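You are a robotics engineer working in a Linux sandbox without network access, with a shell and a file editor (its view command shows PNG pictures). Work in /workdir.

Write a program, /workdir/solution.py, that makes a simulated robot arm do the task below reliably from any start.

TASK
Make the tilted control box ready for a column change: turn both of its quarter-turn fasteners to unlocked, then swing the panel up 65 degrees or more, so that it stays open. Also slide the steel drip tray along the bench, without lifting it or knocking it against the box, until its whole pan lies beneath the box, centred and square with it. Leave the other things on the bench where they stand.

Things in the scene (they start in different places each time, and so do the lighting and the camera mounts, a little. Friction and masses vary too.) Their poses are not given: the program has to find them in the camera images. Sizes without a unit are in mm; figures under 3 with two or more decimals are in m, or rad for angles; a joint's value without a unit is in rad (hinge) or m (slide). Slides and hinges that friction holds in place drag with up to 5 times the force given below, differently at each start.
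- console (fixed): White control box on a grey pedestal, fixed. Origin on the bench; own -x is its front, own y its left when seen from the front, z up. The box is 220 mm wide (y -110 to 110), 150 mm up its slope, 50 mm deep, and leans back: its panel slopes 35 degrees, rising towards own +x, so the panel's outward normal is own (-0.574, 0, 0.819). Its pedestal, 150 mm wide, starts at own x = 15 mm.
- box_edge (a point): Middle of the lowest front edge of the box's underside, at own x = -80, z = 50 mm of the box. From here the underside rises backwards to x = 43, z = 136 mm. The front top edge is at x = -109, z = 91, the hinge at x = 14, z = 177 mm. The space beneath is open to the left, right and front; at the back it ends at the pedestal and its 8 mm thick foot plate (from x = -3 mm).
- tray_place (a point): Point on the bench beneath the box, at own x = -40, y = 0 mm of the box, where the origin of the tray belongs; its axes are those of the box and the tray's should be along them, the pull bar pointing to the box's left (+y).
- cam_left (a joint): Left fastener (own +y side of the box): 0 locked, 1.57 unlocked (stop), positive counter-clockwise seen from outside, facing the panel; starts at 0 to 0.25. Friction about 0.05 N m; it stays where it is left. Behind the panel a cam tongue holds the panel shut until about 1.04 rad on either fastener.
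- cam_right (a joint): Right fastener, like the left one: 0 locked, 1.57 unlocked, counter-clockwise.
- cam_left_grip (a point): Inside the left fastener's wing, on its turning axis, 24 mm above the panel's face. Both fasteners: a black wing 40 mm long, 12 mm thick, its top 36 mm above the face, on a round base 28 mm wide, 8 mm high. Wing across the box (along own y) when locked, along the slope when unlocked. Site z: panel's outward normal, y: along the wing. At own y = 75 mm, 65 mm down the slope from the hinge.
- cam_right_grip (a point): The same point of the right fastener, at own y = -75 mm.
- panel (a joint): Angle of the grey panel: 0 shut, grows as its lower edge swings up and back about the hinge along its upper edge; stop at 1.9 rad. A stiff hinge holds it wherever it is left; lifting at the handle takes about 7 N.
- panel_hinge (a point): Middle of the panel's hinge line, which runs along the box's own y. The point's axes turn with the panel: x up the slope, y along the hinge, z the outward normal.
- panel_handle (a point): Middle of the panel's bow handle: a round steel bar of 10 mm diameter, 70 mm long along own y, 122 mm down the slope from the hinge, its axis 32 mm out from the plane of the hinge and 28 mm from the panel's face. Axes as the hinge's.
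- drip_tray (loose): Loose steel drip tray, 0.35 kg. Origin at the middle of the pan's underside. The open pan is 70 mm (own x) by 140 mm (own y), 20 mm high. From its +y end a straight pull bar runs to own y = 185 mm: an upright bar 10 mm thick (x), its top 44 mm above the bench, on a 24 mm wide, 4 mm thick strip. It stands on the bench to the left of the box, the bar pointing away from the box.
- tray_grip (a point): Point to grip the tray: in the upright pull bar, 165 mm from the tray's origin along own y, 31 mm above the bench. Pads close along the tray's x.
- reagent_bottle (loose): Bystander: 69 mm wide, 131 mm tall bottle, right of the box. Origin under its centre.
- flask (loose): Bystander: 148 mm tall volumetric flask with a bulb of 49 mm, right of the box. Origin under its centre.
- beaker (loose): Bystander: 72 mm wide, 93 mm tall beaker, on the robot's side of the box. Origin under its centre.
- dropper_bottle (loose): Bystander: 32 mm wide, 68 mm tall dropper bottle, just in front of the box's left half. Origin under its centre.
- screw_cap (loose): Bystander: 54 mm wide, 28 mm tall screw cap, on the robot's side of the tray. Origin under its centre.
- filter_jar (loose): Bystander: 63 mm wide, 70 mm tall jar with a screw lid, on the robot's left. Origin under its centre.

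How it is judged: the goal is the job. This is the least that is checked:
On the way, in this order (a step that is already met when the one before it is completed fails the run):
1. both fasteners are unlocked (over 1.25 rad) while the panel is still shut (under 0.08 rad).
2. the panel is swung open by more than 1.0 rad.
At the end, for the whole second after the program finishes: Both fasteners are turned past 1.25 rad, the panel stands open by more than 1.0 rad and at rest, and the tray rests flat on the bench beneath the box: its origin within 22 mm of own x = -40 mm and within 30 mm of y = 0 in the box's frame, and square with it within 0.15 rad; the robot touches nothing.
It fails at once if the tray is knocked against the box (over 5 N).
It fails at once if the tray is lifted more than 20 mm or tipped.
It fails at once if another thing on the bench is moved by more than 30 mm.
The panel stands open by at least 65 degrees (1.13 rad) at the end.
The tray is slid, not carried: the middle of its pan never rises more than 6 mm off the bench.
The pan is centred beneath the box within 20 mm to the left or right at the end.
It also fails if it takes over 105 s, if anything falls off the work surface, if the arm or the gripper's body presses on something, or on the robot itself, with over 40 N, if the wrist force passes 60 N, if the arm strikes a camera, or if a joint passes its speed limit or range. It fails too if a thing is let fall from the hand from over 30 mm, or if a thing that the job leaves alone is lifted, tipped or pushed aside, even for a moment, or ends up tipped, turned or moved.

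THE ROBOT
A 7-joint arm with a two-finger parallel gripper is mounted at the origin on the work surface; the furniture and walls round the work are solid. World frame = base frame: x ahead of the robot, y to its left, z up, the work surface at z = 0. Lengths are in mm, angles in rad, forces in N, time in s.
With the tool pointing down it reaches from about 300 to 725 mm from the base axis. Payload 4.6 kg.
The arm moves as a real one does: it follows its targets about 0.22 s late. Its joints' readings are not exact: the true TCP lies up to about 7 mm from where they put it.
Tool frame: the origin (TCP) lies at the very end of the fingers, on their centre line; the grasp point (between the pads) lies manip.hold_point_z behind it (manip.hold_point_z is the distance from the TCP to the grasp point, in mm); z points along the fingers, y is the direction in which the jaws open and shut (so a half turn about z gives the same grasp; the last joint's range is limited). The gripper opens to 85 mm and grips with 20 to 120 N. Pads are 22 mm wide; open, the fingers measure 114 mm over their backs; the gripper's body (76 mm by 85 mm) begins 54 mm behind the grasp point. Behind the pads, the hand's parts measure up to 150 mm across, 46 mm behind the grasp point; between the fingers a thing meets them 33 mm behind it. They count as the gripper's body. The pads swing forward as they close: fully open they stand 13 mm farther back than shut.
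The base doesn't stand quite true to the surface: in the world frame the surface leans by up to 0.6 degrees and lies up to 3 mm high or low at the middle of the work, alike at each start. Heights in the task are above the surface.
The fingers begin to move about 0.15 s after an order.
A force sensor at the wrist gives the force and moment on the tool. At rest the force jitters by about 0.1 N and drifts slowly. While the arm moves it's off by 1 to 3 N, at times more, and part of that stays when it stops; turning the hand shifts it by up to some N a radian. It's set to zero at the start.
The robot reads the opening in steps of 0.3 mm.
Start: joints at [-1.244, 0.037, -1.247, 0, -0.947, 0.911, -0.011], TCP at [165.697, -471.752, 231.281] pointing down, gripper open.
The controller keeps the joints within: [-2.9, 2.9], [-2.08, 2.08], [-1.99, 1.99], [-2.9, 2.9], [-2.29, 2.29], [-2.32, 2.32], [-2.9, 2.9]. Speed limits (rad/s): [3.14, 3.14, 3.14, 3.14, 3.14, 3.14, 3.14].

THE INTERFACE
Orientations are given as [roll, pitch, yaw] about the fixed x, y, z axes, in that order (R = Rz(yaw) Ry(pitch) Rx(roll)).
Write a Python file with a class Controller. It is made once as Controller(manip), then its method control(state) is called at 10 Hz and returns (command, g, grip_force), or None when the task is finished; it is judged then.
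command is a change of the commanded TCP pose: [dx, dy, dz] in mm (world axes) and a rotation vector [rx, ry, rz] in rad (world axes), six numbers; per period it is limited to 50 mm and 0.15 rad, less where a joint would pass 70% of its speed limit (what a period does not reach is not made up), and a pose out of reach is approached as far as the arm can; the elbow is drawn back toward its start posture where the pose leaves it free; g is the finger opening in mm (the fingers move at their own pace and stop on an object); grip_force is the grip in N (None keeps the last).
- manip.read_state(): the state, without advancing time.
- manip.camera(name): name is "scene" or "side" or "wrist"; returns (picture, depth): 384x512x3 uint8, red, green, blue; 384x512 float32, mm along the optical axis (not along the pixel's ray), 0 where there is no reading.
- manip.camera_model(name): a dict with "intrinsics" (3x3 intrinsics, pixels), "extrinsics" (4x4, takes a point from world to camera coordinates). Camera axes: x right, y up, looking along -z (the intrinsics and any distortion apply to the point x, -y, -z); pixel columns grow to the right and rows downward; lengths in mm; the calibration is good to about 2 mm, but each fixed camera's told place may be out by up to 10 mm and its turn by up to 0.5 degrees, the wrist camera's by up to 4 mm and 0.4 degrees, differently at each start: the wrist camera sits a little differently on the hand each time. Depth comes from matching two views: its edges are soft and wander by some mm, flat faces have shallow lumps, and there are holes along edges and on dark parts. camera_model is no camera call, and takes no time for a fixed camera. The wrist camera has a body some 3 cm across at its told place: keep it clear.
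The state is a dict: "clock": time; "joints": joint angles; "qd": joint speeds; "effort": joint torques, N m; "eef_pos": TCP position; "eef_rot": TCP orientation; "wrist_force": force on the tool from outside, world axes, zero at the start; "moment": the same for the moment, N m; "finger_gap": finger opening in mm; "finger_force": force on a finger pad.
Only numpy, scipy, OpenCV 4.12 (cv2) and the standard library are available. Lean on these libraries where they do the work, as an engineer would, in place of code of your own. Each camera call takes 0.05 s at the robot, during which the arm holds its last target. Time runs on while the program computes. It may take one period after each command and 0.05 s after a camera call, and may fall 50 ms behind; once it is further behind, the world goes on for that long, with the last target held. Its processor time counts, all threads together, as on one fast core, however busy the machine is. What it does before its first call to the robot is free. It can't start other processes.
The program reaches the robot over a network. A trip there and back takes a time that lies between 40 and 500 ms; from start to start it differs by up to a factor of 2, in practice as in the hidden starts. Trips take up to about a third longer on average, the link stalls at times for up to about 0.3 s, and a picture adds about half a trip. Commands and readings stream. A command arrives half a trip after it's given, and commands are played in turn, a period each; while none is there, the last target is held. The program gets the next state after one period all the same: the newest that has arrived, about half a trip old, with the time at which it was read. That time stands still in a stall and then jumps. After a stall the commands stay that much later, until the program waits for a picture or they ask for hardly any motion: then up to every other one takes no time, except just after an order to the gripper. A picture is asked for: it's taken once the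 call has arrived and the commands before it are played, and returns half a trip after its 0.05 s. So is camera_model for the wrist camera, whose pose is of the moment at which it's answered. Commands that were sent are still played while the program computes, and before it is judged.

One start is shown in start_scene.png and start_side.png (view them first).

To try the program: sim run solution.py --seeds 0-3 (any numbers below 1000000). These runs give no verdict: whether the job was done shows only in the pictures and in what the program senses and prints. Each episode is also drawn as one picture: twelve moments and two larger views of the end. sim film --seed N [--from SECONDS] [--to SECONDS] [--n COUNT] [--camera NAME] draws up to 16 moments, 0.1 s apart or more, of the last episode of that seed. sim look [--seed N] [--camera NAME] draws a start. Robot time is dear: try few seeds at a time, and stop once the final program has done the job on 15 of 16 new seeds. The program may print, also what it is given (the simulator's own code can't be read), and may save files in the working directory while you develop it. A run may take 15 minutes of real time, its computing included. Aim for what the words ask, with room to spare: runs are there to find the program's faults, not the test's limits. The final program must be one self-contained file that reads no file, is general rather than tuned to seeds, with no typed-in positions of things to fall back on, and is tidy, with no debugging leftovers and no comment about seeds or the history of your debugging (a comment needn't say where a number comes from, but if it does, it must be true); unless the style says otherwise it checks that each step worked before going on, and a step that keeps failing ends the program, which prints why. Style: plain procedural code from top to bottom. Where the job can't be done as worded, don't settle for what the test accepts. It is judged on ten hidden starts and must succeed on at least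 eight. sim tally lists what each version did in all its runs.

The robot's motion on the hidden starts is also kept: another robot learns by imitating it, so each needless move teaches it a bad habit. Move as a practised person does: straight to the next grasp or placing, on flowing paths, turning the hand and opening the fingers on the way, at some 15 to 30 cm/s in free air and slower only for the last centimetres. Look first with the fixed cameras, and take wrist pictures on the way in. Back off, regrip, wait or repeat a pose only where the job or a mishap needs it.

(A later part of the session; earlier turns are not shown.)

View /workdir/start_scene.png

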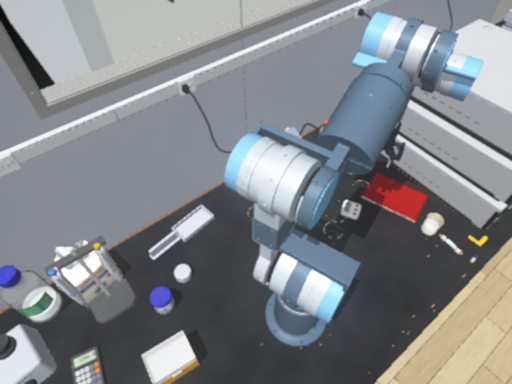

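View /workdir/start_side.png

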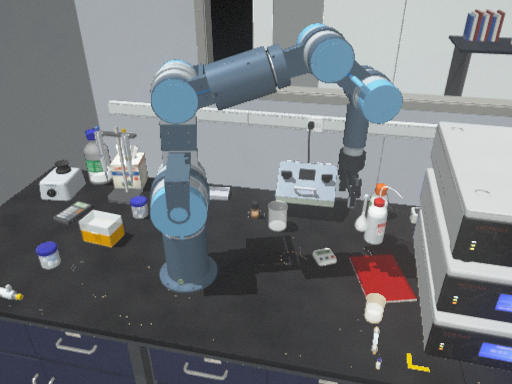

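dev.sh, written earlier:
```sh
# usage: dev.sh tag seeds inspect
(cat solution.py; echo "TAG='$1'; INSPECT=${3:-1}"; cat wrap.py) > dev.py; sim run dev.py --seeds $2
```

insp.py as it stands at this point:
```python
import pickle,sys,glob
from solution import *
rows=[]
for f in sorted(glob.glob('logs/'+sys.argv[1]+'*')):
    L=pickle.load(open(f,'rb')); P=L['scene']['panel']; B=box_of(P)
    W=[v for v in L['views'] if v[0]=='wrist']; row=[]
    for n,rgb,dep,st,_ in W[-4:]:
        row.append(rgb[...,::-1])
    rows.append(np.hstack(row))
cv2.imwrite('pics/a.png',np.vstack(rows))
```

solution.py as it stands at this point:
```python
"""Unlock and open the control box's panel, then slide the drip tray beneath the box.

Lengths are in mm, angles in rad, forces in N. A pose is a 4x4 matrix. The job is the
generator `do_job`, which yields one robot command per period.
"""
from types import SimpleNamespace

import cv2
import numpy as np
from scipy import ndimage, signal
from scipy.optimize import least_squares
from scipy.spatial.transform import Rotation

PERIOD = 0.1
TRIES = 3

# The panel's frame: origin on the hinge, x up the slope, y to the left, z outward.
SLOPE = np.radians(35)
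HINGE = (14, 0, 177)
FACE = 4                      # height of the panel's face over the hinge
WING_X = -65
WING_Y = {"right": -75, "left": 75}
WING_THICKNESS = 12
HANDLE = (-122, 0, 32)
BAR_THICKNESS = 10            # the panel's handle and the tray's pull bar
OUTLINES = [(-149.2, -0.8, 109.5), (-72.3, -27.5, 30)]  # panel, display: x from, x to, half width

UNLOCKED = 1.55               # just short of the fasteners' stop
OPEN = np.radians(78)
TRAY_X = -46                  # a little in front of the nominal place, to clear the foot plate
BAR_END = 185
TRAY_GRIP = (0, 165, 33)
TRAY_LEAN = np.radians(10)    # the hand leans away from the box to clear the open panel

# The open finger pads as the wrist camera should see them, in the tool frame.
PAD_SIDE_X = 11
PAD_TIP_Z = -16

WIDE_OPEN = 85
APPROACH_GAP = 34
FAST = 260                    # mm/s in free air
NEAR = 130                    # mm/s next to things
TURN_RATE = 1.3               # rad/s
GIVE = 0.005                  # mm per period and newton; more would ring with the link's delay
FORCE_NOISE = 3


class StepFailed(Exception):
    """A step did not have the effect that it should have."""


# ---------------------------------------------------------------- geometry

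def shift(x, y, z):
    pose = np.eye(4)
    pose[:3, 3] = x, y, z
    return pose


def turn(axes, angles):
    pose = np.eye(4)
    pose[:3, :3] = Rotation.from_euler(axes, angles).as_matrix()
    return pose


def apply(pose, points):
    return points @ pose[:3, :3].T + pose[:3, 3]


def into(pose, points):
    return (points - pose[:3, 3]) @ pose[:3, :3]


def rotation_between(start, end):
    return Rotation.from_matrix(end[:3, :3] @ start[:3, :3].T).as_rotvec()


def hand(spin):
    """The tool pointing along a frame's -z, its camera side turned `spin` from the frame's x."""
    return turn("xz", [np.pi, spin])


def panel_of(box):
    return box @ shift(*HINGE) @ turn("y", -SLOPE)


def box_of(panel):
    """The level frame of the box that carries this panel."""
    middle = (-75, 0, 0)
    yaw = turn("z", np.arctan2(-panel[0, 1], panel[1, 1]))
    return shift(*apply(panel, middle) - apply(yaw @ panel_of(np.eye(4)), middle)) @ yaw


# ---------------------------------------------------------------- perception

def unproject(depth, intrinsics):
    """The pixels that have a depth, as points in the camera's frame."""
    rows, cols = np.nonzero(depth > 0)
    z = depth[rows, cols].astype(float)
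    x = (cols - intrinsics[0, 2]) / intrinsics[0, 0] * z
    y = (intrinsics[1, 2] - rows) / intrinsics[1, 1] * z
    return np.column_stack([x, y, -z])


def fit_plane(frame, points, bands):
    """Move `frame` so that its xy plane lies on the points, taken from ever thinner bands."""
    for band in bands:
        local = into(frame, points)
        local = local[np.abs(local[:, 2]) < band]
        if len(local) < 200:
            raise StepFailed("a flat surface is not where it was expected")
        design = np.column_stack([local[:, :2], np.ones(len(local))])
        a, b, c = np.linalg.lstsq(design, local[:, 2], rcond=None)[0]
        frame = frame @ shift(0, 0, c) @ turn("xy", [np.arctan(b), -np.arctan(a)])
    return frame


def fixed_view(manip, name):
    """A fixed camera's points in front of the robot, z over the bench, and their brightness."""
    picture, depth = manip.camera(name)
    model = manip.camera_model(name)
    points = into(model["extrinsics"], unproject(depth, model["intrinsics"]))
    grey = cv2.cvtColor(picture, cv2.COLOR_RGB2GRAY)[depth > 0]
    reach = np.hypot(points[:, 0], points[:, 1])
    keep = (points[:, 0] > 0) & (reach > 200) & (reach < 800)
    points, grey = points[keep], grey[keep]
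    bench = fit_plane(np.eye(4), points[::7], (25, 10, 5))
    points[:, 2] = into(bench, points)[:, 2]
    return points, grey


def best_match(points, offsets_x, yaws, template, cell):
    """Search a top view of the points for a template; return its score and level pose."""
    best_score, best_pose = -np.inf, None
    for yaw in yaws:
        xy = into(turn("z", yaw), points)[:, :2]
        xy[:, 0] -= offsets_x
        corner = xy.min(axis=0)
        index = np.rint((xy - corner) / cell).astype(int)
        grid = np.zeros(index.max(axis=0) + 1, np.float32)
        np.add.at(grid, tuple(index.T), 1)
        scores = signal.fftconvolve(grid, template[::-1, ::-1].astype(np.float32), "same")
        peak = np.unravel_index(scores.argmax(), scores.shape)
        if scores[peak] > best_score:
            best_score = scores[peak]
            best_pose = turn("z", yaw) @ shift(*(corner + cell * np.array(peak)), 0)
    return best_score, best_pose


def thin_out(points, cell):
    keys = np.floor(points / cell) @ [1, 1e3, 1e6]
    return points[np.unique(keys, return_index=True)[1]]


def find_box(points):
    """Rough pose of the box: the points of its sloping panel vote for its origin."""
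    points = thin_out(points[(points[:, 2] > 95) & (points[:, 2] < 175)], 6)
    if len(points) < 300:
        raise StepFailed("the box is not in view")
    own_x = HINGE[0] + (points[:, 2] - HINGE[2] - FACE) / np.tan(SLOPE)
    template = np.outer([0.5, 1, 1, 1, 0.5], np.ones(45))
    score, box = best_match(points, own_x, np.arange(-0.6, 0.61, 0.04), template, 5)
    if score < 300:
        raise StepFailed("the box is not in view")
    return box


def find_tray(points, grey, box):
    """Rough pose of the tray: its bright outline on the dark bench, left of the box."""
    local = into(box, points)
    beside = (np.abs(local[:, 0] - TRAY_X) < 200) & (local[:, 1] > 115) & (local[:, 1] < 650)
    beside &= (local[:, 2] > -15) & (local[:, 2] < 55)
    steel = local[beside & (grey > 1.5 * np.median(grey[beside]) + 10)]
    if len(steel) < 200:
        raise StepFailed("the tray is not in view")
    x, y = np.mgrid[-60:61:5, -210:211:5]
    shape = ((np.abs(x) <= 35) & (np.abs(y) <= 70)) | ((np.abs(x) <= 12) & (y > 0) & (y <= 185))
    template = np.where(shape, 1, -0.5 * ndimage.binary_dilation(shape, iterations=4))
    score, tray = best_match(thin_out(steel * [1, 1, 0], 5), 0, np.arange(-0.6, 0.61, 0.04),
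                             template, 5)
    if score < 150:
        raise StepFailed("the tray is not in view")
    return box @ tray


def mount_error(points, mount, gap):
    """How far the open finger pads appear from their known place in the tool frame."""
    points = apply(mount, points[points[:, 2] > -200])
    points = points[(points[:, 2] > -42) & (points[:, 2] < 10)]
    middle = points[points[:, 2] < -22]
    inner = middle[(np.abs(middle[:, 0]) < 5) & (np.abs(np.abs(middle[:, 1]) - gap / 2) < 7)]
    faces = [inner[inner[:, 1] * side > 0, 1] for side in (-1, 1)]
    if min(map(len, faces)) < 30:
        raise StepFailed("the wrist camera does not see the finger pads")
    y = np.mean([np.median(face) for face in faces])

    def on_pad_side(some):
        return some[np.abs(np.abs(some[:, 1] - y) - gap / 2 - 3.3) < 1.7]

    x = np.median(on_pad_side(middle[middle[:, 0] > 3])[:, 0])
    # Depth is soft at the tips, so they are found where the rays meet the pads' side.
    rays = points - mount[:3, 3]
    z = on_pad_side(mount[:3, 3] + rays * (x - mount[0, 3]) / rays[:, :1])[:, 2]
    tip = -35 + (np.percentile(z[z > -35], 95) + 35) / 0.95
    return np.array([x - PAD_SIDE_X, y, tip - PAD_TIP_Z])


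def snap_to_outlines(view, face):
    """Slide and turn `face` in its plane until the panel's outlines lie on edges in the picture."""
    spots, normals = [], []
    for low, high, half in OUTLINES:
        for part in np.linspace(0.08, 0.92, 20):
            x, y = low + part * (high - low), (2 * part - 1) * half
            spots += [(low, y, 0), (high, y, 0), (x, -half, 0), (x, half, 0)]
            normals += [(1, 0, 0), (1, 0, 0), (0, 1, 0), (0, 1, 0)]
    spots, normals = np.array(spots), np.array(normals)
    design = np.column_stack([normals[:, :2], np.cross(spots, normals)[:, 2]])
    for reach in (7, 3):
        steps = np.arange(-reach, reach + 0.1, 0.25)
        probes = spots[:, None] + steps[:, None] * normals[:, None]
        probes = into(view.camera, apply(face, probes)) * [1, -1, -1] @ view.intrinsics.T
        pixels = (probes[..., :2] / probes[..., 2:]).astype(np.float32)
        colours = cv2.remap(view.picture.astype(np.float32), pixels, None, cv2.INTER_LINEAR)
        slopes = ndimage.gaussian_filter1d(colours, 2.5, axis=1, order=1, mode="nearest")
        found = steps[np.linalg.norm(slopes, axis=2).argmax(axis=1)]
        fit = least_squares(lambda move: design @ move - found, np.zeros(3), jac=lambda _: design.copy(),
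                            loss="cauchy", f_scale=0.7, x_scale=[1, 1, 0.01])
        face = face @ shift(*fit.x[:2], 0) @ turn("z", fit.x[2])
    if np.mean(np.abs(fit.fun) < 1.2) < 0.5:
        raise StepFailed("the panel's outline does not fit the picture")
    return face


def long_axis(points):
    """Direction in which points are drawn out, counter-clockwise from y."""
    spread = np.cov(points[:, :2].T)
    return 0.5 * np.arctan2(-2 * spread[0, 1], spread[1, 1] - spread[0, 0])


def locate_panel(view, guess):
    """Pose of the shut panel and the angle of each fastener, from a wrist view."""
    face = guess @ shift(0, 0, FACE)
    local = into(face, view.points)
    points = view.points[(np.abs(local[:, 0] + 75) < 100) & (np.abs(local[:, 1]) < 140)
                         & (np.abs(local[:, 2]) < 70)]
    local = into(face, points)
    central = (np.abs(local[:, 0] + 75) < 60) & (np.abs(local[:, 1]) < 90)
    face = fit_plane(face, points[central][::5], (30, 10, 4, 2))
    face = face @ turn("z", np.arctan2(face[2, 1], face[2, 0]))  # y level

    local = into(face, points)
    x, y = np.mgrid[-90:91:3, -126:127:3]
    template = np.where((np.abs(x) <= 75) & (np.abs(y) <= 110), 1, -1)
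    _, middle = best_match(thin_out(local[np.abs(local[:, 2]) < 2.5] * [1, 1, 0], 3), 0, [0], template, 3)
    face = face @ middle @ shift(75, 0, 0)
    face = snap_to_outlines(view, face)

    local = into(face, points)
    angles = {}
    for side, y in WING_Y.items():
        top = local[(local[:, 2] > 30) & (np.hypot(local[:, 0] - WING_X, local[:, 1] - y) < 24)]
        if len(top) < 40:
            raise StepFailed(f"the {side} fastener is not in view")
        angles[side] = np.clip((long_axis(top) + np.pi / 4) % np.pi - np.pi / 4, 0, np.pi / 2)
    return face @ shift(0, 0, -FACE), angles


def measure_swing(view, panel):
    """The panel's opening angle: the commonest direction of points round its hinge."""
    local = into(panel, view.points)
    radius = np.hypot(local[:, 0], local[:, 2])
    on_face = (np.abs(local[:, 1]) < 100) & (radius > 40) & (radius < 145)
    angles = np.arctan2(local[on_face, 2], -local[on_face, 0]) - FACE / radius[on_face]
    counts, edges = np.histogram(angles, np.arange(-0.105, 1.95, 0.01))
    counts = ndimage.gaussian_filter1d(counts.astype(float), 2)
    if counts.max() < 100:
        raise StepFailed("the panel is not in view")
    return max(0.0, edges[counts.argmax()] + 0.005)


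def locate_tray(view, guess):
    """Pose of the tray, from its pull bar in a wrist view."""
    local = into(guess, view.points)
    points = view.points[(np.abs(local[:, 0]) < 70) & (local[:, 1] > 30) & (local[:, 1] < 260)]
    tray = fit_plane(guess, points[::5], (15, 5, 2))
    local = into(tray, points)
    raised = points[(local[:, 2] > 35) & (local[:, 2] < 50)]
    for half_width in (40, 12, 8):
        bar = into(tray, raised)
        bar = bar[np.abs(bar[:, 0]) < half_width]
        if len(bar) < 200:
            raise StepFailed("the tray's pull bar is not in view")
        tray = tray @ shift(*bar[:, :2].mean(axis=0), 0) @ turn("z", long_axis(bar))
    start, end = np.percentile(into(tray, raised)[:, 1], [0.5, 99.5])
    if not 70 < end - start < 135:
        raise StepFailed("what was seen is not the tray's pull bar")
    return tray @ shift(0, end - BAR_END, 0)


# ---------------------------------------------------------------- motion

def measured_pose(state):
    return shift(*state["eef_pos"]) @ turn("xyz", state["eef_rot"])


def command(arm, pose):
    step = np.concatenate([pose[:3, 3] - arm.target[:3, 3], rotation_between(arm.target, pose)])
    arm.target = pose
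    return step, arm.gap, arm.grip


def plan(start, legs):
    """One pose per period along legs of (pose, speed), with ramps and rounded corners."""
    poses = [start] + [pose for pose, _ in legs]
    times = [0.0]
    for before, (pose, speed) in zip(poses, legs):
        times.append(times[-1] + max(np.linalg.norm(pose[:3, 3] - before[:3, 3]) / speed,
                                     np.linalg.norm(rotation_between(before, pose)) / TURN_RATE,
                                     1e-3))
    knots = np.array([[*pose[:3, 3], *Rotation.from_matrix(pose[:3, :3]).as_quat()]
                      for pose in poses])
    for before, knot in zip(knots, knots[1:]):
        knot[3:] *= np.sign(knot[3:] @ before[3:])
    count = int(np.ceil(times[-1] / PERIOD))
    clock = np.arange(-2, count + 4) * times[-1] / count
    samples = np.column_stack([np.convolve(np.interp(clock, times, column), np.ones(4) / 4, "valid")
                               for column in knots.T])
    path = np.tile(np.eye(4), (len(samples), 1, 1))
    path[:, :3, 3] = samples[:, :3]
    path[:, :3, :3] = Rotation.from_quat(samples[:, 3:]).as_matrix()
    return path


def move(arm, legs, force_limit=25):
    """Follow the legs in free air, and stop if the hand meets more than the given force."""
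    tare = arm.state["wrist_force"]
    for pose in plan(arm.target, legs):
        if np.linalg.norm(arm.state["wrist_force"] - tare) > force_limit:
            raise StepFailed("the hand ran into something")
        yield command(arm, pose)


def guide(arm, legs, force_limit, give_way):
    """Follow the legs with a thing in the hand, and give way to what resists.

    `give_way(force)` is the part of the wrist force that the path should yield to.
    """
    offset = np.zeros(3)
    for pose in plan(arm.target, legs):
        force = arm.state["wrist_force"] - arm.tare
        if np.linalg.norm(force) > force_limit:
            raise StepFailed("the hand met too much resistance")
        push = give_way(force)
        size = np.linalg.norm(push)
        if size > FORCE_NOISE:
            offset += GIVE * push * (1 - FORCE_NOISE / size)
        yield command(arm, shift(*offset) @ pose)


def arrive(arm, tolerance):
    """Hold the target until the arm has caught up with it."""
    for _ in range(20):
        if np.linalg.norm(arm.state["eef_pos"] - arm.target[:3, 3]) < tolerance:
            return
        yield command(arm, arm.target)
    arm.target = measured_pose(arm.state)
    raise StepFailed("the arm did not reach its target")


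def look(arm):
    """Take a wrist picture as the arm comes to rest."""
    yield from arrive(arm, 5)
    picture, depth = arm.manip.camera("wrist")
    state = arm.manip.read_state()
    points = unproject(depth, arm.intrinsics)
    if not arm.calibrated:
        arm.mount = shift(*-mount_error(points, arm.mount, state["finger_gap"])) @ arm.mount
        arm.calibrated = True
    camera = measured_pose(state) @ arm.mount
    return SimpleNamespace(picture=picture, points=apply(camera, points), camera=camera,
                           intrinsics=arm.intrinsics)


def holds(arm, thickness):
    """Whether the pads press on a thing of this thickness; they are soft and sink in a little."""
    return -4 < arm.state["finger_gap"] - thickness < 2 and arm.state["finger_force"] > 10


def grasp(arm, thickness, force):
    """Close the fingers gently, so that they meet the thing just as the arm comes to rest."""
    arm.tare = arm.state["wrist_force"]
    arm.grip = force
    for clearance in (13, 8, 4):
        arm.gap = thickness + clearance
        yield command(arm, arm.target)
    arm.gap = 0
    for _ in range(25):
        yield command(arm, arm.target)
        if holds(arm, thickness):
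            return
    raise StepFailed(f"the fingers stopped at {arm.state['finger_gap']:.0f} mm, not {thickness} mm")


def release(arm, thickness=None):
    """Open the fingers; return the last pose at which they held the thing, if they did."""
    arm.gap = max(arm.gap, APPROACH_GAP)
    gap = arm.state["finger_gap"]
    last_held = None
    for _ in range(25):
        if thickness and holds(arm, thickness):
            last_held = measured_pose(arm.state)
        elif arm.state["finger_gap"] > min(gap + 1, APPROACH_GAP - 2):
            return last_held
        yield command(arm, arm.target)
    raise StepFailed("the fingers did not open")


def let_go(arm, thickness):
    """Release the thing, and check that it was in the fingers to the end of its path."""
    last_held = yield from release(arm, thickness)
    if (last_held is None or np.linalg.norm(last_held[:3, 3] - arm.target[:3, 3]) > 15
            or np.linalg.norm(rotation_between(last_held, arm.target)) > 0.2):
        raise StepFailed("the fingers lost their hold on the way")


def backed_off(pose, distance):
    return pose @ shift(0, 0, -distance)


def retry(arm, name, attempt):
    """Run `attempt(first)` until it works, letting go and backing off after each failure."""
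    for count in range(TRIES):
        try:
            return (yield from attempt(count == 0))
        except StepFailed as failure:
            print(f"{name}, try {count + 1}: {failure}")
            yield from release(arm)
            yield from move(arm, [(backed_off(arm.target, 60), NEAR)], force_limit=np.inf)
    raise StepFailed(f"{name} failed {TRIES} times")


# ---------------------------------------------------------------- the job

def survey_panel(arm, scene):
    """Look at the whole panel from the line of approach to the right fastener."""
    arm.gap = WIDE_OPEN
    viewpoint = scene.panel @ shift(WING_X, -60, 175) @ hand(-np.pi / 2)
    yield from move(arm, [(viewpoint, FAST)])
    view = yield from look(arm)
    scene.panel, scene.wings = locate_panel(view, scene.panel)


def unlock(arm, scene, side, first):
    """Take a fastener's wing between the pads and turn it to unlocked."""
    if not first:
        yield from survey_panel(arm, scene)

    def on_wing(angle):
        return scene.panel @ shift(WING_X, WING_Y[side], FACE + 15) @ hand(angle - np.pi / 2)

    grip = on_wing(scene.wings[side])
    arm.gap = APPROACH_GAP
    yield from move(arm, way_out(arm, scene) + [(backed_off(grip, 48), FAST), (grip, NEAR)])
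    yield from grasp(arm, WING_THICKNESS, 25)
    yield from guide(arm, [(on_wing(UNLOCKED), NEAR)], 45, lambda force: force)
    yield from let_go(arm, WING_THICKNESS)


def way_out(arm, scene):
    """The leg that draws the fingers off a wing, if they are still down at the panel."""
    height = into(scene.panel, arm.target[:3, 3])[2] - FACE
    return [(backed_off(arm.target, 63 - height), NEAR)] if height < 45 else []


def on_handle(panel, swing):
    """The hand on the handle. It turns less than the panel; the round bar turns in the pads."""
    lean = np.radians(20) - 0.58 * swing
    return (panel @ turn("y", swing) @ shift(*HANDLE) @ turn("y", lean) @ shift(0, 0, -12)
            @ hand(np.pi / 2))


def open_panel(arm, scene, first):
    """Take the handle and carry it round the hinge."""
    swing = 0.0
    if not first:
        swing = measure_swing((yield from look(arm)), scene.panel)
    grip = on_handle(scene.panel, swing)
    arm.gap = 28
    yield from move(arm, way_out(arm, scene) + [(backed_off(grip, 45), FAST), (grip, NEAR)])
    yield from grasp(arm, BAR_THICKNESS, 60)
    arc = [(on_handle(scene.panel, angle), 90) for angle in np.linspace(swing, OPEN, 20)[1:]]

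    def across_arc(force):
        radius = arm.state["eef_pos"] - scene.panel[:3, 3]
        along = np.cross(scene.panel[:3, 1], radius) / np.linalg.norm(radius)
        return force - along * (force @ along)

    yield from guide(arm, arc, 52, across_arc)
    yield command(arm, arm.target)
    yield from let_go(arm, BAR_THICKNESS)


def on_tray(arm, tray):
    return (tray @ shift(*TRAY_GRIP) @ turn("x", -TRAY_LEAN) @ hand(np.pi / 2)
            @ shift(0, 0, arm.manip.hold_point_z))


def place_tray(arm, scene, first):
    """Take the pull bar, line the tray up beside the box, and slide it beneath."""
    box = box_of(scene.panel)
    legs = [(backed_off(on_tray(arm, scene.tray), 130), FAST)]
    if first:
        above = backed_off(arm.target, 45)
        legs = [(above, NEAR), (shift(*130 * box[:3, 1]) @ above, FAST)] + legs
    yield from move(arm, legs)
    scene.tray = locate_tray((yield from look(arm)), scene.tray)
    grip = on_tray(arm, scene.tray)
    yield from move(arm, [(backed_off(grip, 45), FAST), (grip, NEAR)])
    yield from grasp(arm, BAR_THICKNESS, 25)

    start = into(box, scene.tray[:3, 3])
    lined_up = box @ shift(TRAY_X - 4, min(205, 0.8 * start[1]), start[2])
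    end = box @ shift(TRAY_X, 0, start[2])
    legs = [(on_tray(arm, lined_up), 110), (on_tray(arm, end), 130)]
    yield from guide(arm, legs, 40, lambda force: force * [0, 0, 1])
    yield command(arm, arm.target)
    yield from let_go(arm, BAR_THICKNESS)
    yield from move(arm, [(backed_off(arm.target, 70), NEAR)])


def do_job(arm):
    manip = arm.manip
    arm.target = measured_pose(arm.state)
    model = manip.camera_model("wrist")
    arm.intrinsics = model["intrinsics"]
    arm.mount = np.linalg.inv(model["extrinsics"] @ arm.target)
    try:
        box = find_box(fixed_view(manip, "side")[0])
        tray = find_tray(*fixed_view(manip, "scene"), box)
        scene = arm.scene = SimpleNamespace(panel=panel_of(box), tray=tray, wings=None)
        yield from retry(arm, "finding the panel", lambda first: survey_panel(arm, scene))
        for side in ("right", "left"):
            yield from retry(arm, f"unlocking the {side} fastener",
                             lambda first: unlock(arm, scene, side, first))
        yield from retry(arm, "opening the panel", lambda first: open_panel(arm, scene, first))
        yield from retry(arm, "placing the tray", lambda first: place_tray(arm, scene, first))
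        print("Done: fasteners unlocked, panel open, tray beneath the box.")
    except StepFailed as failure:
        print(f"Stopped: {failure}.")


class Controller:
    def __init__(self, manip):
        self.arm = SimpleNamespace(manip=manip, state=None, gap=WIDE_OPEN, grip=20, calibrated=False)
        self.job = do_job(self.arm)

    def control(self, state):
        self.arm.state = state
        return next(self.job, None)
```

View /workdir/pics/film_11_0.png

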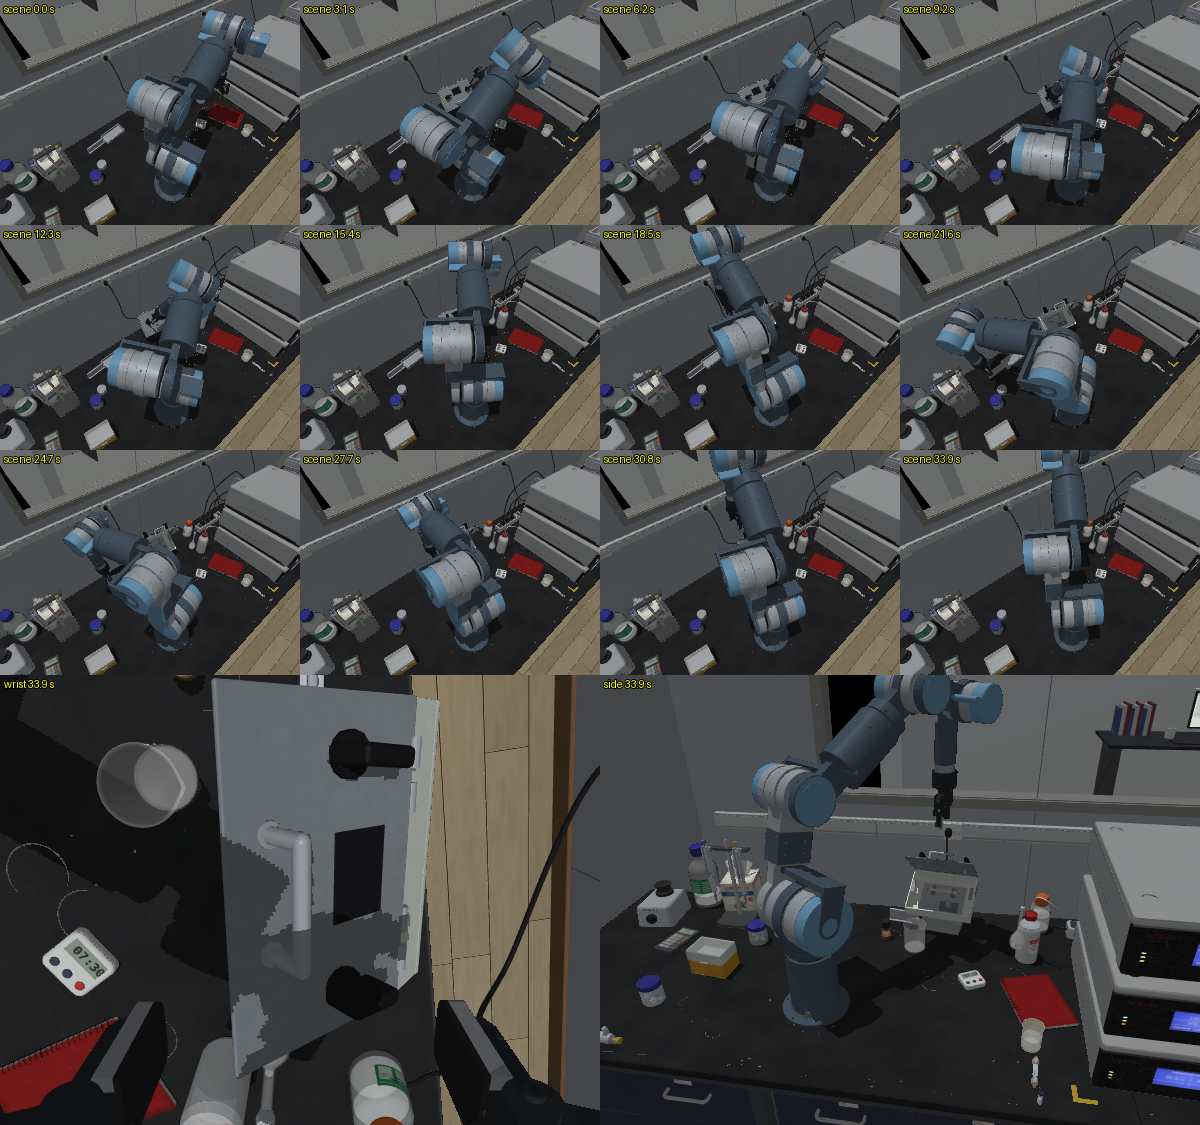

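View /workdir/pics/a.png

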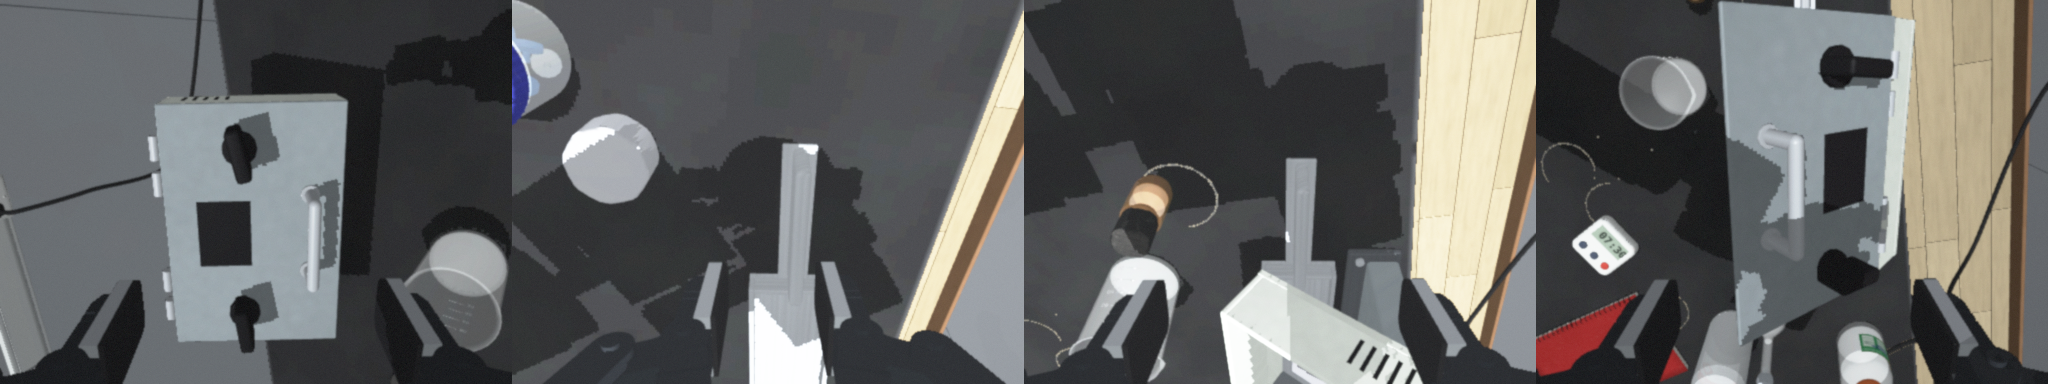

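```bash
cd /workdir; python3 - <<'E'
s=open('solution.py').read()
def rep(a,b):
    global s
    assert a in s,a
    s=s.replace(a,b)
rep(s[s.index("def guide(arm"):s.index("def arrive(")],'''def guide(arm, legs, force_limit, give_way):
    """Follow the legs with a thing in the fingers, yielding to the forces that it meets.

    `give_way(force)` is how far the path shifts in one period under that wrist force.
    """
    offset = np.zeros(3)
    for pose in plan(arm.target, legs):
        force = arm.state["wrist_force"] - arm.tare
        if np.linalg.norm(force) > force_limit:
            raise StepFailed("the hand met too much resistance")
        if not holds(arm):
            raise StepFailed("the fingers lost their hold")
        offset += give_way(force)
        yield command(arm, shift(*offset) @ pose)


def comply(force):
    """A small step along the part of a force that stands out from the sensor's noise."""
    return GIVE * force * (1 - FORCE_NOISE / max(np.linalg.norm(force), FORCE_NOISE))


''')
rep(s[s.index("def holds("):s.index("def backed_off")],'''def holds(arm):
    """Whether the fingers stand at the grasped thing's thickness; the pads sink in a little."""
    return -4 < arm.state["finger_gap"] - arm.thickness < 2


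def grasp(arm, thickness, force):
    """Close the fingers gently, so that they meet the thing just as the arm comes to rest."""
    arm.thickness, arm.grip, arm.tare = thickness, force, arm.state["wrist_force"]
    for clearance in (13, 8, 4):
        arm.gap = thickness + clearance
        yield command(arm, arm.target)
    arm.gap = 0
    for _ in range(PATIENCE):
        yield command(arm, arm.target)
        if holds(arm) and arm.state["finger_force"] > 10:
            return
    raise StepFailed(f"the fingers stopped at {arm.state['finger_gap']:.0f} mm, not {thickness} mm")


def release(arm):
    """Open the fingers, and check that they held the thing to the end of its path."""
    arm.gap = APPROACH_GAP
    for _ in range(PATIENCE):
        yield command(arm, arm.target)
        if not holds(arm):
            break
    else:
        raise StepFailed("the fingers did not open")
    pose = measured_pose(arm.state)
    if (arm.state["finger_gap"] < arm.thickness
            or np.linalg.norm(pose[:3, 3] - arm.target[:3, 3]) > 12
            or np.linalg.norm(rotation_between(pose, arm.target)) > 0.15):
        raise StepFailed("the fingers lost their hold")


''')
rep("for _ in range(20):\n        if np.linalg","for _ in range(PATIENCE):\n        if np.linalg")
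rep("TRIES = 3\n","TRIES = 3\nPATIENCE = 25                 # periods to wait for the arm or the fingers\n")
rep('''            yield from release(arm)
            yield from move(arm, [(backed_off(arm.target, 60)''','''            arm.gap = max(arm.gap, APPROACH_GAP)
            for _ in range(3):
                yield command(arm, arm.target)
            yield from move(arm, [(backed_off(arm.target, 60)''')
rep("45, lambda force: force)","45, comply)")
rep("yield from let_go(arm, WING_THICKNESS)","yield from release(arm)")
rep("yield from let_go(arm, BAR_THICKNESS)","yield from release(arm)")
rep("return force - along * (force @ along)","return comply(force - along * (force @ along))")
rep('''    yield from guide(arm, legs, 40, lambda force: force * [0, 0, 1])
''','''    try:
        yield from guide(arm, legs, 40, lambda force: [0, 0, 2 * GIVE * (force[2] - TRAY_PRESS)])
    finally:
        scene.tray = arm.target @ np.linalg.inv(on_tray(arm, np.eye(4)))
''')
rep("TRAY_LEAN =","TRAY_PRESS = 5                # a light push down keeps the tray on the bench\nTRAY_LEAN =")
open('solution.py','w').write(s)
E
cat > insp.py <<'E'
import pickle,sys,glob
from solution import *
rows=[]
np.set_printoptions(suppress=True,linewidth=200,precision=1)
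for f in sorted(glob.glob('logs/'+sys.argv[1]+'*')):
    L=pickle.load(open(f,'rb')); P=L['scene']['panel']; B=box_of(P); K=L['K']
    W=[v for v in L['views'] if v[0]=='wrist']; T=L['ticks']; mk=L['marks']
    print(f,'t=%.1f'%L['end'],'box',B[:3,3],'%.2f'%np.arctan2(B[1,0],B[0,0]),'wings',np.array(list(L['scene']['wings'].values()))*100)
    Q=np.array([t[0]['joints'] for t in T]); print('   J3 %.2f J5 %.2f J6 %.2f J7 %.2f'%(Q[:,2].min(),Q[:,4].min(),Q[:,5].min(),Q[:,6].min()))
    for j,(i,n) in enumerate(mk):
        if n=='held' and j+1<len(mk):
            e=mk[j+1][0]+3; tare=T[mk[j-1][0]][0]['wrist_force']; F=np.array([t[0]['wrist_force']-tare for t in T[i:e]]); M=measured_pose(T[i][0])
            g=[t[0]['finger_gap'] for t in T[i:e]]; mz=[abs((t[0]['moment']-T[mk[j-1][0]][0]['moment'])@M[:3,2]) for t in T[i:e]]
            print('   held err',into(T[i-1][1],M[:3,3]),'rot %.3f'%np.linalg.norm(rotation_between(M,T[i-1][1])),'Fmax %.0f'%np.linalg.norm(F,axis=1).max(),'Fz',F[::5,2].round(),'gap %.1f-%.1f'%(min(g),max(g)),'Mz %.2f'%max(mz))
    def view(w):
        c=measured_pose(w[3])@L['mount']; return SimpleNamespace(picture=w[1],camera=c,intrinsics=K,points=apply(c,unproject(w[2],K)))
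    if mk[-1][1]=='inspect':
        v=view(W[-2]); l=into(B,v.points)
        bar=l[(abs(l[:,0]+46)<20)&(l[:,1]>115)&(l[:,1]<220)&(l[:,2]>35)&(l[:,2]<50)]
        side=l[(abs(l[:,1]-110)<10)&(l[:,2]>75)&(l[:,2]<130)&(l[:,0]>-70)&(l[:,0]<0)]
        foot=l[(l[:,1]>76)&(l[:,1]<84)&(l[:,2]>5)&(l[:,2]<11)&(l[:,0]>-8)&(l[:,0]<40)]
        rim=l[(l[:,1]>60)&(l[:,1]<74)&(l[:,2]>12)&(l[:,2]<24)&(l[:,0]<0)&(l[:,0]>-60)]
        a=long_axis(bar); ys=np.median(side[:,1])
        v2=view(W[-1]); sw=measure_swing(v2,P); l2=into(P@turn('y',sw),v2.points); wa=[]
        for y in(-75,75):
            top=l2[(l2[:,2]>34)&(l2[:,2]<46)&(np.hypot(l2[:,0]+65,l2[:,1]-y)<24)]; wa.append(round(long_axis(top)%np.pi,2) if len(top)>20 else None)
        print('   END tray x %.1f y %.1f yaw %.3f top %.1f | side y %.1f foot x %.1f rim x %.1f | swing %.1f deg wings'%(bar[:,0].mean()+a*bar[:,1].mean(),np.percentile(bar[:,1],99.5)-185-(ys-110),a,np.percentile(bar[:,2],70),ys,np.percentile(foot[:,0],3) if len(foot) else np.nan,np.percentile(rim[:,0],98) if len(rim) else np.nan,np.degrees(sw)),wa)
        rows.append(np.hstack([w[1][...,::-1] for w in W[-4:]]))
if rows: cv2.imwrite('pics/a.png',np.vstack(rows[:6]))
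E
bash dev.sh c 1-5; python3 insp.py c
```

View /workdir/pics/a.png

```text
seed 1: ran (31.72 s, 0.14 s of it while the program computed)
  peaks (forces smoothed over 0.04 s; joint_speed as a share of its limit): {'wrist_N': 22.54, 'joint_speed': 0.48}
  printed:
    Done: fasteners unlocked, panel open, tray beneath the box.
    job time 25.65
    log c_2257160
seed 2: ran (34.12 s, 0.12 s of it while the program computed)
  peaks (forces smoothed over 0.04 s; joint_speed as a share of its limit): {'wrist_N': 20.03, 'joint_speed': 0.51}
  printed:
    Done: fasteners unlocked, panel open, tray beneath the box.
    job time 27.45
    log c_2257566
seed 3: ran (33.25 s, 0.15 s of it while the program computed)
  peaks (forces smoothed over 0.04 s; joint_speed as a share of its limit): {'wrist_N': 20.98, 'joint_speed': 0.48}
  printed:
    Done: fasteners unlocked, panel open, tray beneath the box.
    job time 27.0417
    log c_2257353
seed 4: ran (32.23 s, 0.1 s of it while the program computed)
  peaks (forces smoothed over 0.04 s; joint_speed as a share of its limit): {'wrist_N': 24.39, 'joint_speed': 0.53}
  printed:
    Done: fasteners unlocked, panel open, tray beneath the box.
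    job time 26.2417
    log c_2257478
seed 5: ran (31.13 s)
  peaks (forces smoothed over 0.04 s; joint_speed as a share of its limit): {'wrist_N': 24.63, 'joint_speed': 0.51}
  printed:
    Done: fasteners unlocked, panel open, tray beneath the box.
    job time 25.3667
    log c_2264369
seed 1 drawn, picture: /workdir/pics/film_16_1.png
seed 2 drawn, picture: /workdir/pics/film_16_2.png
seed 3 drawn, picture: /workdir/pics/film_16_3.png
seed 4 drawn, picture: /workdir/pics/film_16_4.png
seed 5 drawn, picture: /workdir/pics/film_16_5.png
5 run
logs/c_2257160.pkl t=25.6 box [ 498.6 -235.8    2.1] 0.07 wings [0.3 9.6]
   J3 -1.98 J5 -1.55 J6 -0.17 J7 -2.41
   held err [ 0.4  0.4 -0.5] rot 0.002 Fmax 21 Fz [16. 14.  9.  9.] gap 11.5-11.5 Mz 0.24
   held err [ 0.7 -1.9 -0.9] rot 0.004 Fmax 24 Fz [18. 21. 11. 10.] gap 11.5-11.5 Mz 0.27
   held err [-0.3  1.2 -0.6] rot 0.002 Fmax 22 Fz [  4.  -9. -15. -17.  -9.   0.] gap 8.0-8.0 Mz 0.91
   held err [ 0.   0.1 -0.6] rot 0.001 Fmax 17 Fz [12.  7.  6.  8.  4.  2.] gap 9.6-9.6 Mz 0.10
   END tray x -45.1 y -3.4 yaw 0.003 top 45.4 | side y 114.7 foot x 3.9 rim x -11.7 | swing 76.2 deg wings [np.float64(1.53), np.float64(1.51)]
logs/c_2257353.pkl t=27.0 box [ 488.8 -314.4    2.6] -0.01 wings [ 5.1 18.2]
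   J3 -1.98 J5 -1.32 J6 0.05 J7 -2.45
   held err [ 0.4  0.6 -0.5] rot 0.002 Fmax 21 Fz [15. 11.  8.  6.] gap 11.5-11.5 Mz 0.22
   held err [ 0.4 -0.8 -0.6] rot 0.002 Fmax 18 Fz [15. 16.  6.  4.] gap 11.5-11.5 Mz 0.11
   held err [-0.3  0.6 -0.4] rot 0.001 Fmax 19 Fz [  5.  -8. -14. -16. -15.  -2.] gap 8.0-8.0 Mz 0.39
   held err [-0.   0.1 -0.6] rot 0.001 Fmax 14 Fz [14.  9.  5.  7.  7.  4.  5.  3.] gap 9.6-9.6 Mz 0.10
   END tray x -44.3 y -2.2 yaw 0.009 top 45.7 | side y 114.2 foot x 3.6 rim x -11.7 | swing 76.2 deg wings [np.float64(1.51), np.float64(1.5)]
logs/c_2257478.pkl t=26.2 box [ 508.8 -284.1    2. ] -0.13 wings [15.  18.7]
   J3 -1.98 J5 -1.39 J6 -0.14 J7 -2.20
   held err [ 0.4  0.4 -0.5] rot 0.002 Fmax 20 Fz [15. 16.  8.  7.] gap 11.5-11.5 Mz 0.15
   held err [ 0.7 -2.6 -0.9] rot 0.005 Fmax 22 Fz [17. 19. 10.  7.] gap 11.5-11.5 Mz 0.23
   held err [-0.3  1.  -0.5] rot 0.002 Fmax 20 Fz [  4.  -7. -14. -17. -12.  -0.] gap 8.0-8.0 Mz 0.78
   held err [-0.1  0.1 -0.6] rot 0.001 Fmax 14 Fz [13.  9. 10.  9.  5.  0.  0.] gap 9.6-9.6 Mz 0.11
   END tray x -45.3 y -1.8 yaw 0.001 top 45.2 | side y 114.5 foot x 2.1 rim x -10.5 | swing 76.2 deg wings [np.float64(1.53), np.float64(1.52)]
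logs/c_2257566.pkl t=27.4 box [ 491.9 -308.1    2.8] -0.13 wings [15.   7.6]
   J3 -1.98 J5 -1.37 J6 -0.09 J7 -2.26
   held err [ 0.3 -0.2 -0.5] rot 0.001 Fmax 16 Fz [ 7.  8. 12.  9.] gap 11.5-11.5 Mz 0.16
   held err [ 0.5 -1.7 -0.7] rot 0.003 Fmax 18 Fz [14. 14. 10.  6.] gap 11.5-11.5 Mz 0.14
   held err [-0.3  1.5 -0.6] rot 0.003 Fmax 19 Fz [  4.  -8. -15. -16. -11.   4.] gap 7.7-7.7 Mz 0.57
   held err [-0.2  0.2 -0.6] rot 0.001 Fmax 14 Fz [13.  9.  8. 11. 10.  4.  1. -1.] gap 9.6-9.6 Mz 0.13
   END tray x -44.6 y -3.4 yaw -0.000 top 45.3 | side y 115.1 foot x 3.5 rim x -11.1 | swing 76.2 deg wings [np.float64(1.51), np.float64(1.52)]
logs/c_2264369.pkl t=25.4 box [ 504.7 -252.3    2.8] -0.09 wings [22.  0.]
   J3 -1.98 J5 -1.50 J6 -0.23 J7 -2.20
   held err [ 0.4 -0.4 -0.5] rot 0.001 Fmax 15 Fz [13. 12.  9. 10.] gap 11.5-11.5 Mz 0.10
   held err [ 0.6 -1.4 -0.7] rot 0.003 Fmax 30 Fz [26. 20. 10.  6.] gap 11.5-12.5 Mz 0.16
   held err [-0.2  1.7 -0.7] rot 0.003 Fmax 17 Fz [  6.  -4. -12. -13.  -8.   4.] gap 7.7-8.0 Mz 0.72
   held err [-0.   0.1 -0.6] rot 0.001 Fmax 17 Fz [ 7. 12. 16.  9.  4. -1.] gap 9.6-9.6 Mz 0.12
   END tray x -44.8 y -3.8 yaw 0.002 top 45.6 | side y 116.2 foot x 2.1 rim x -10.6 | swing 76.2 deg wings [np.float64(1.52), np.float64(1.53)]
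```

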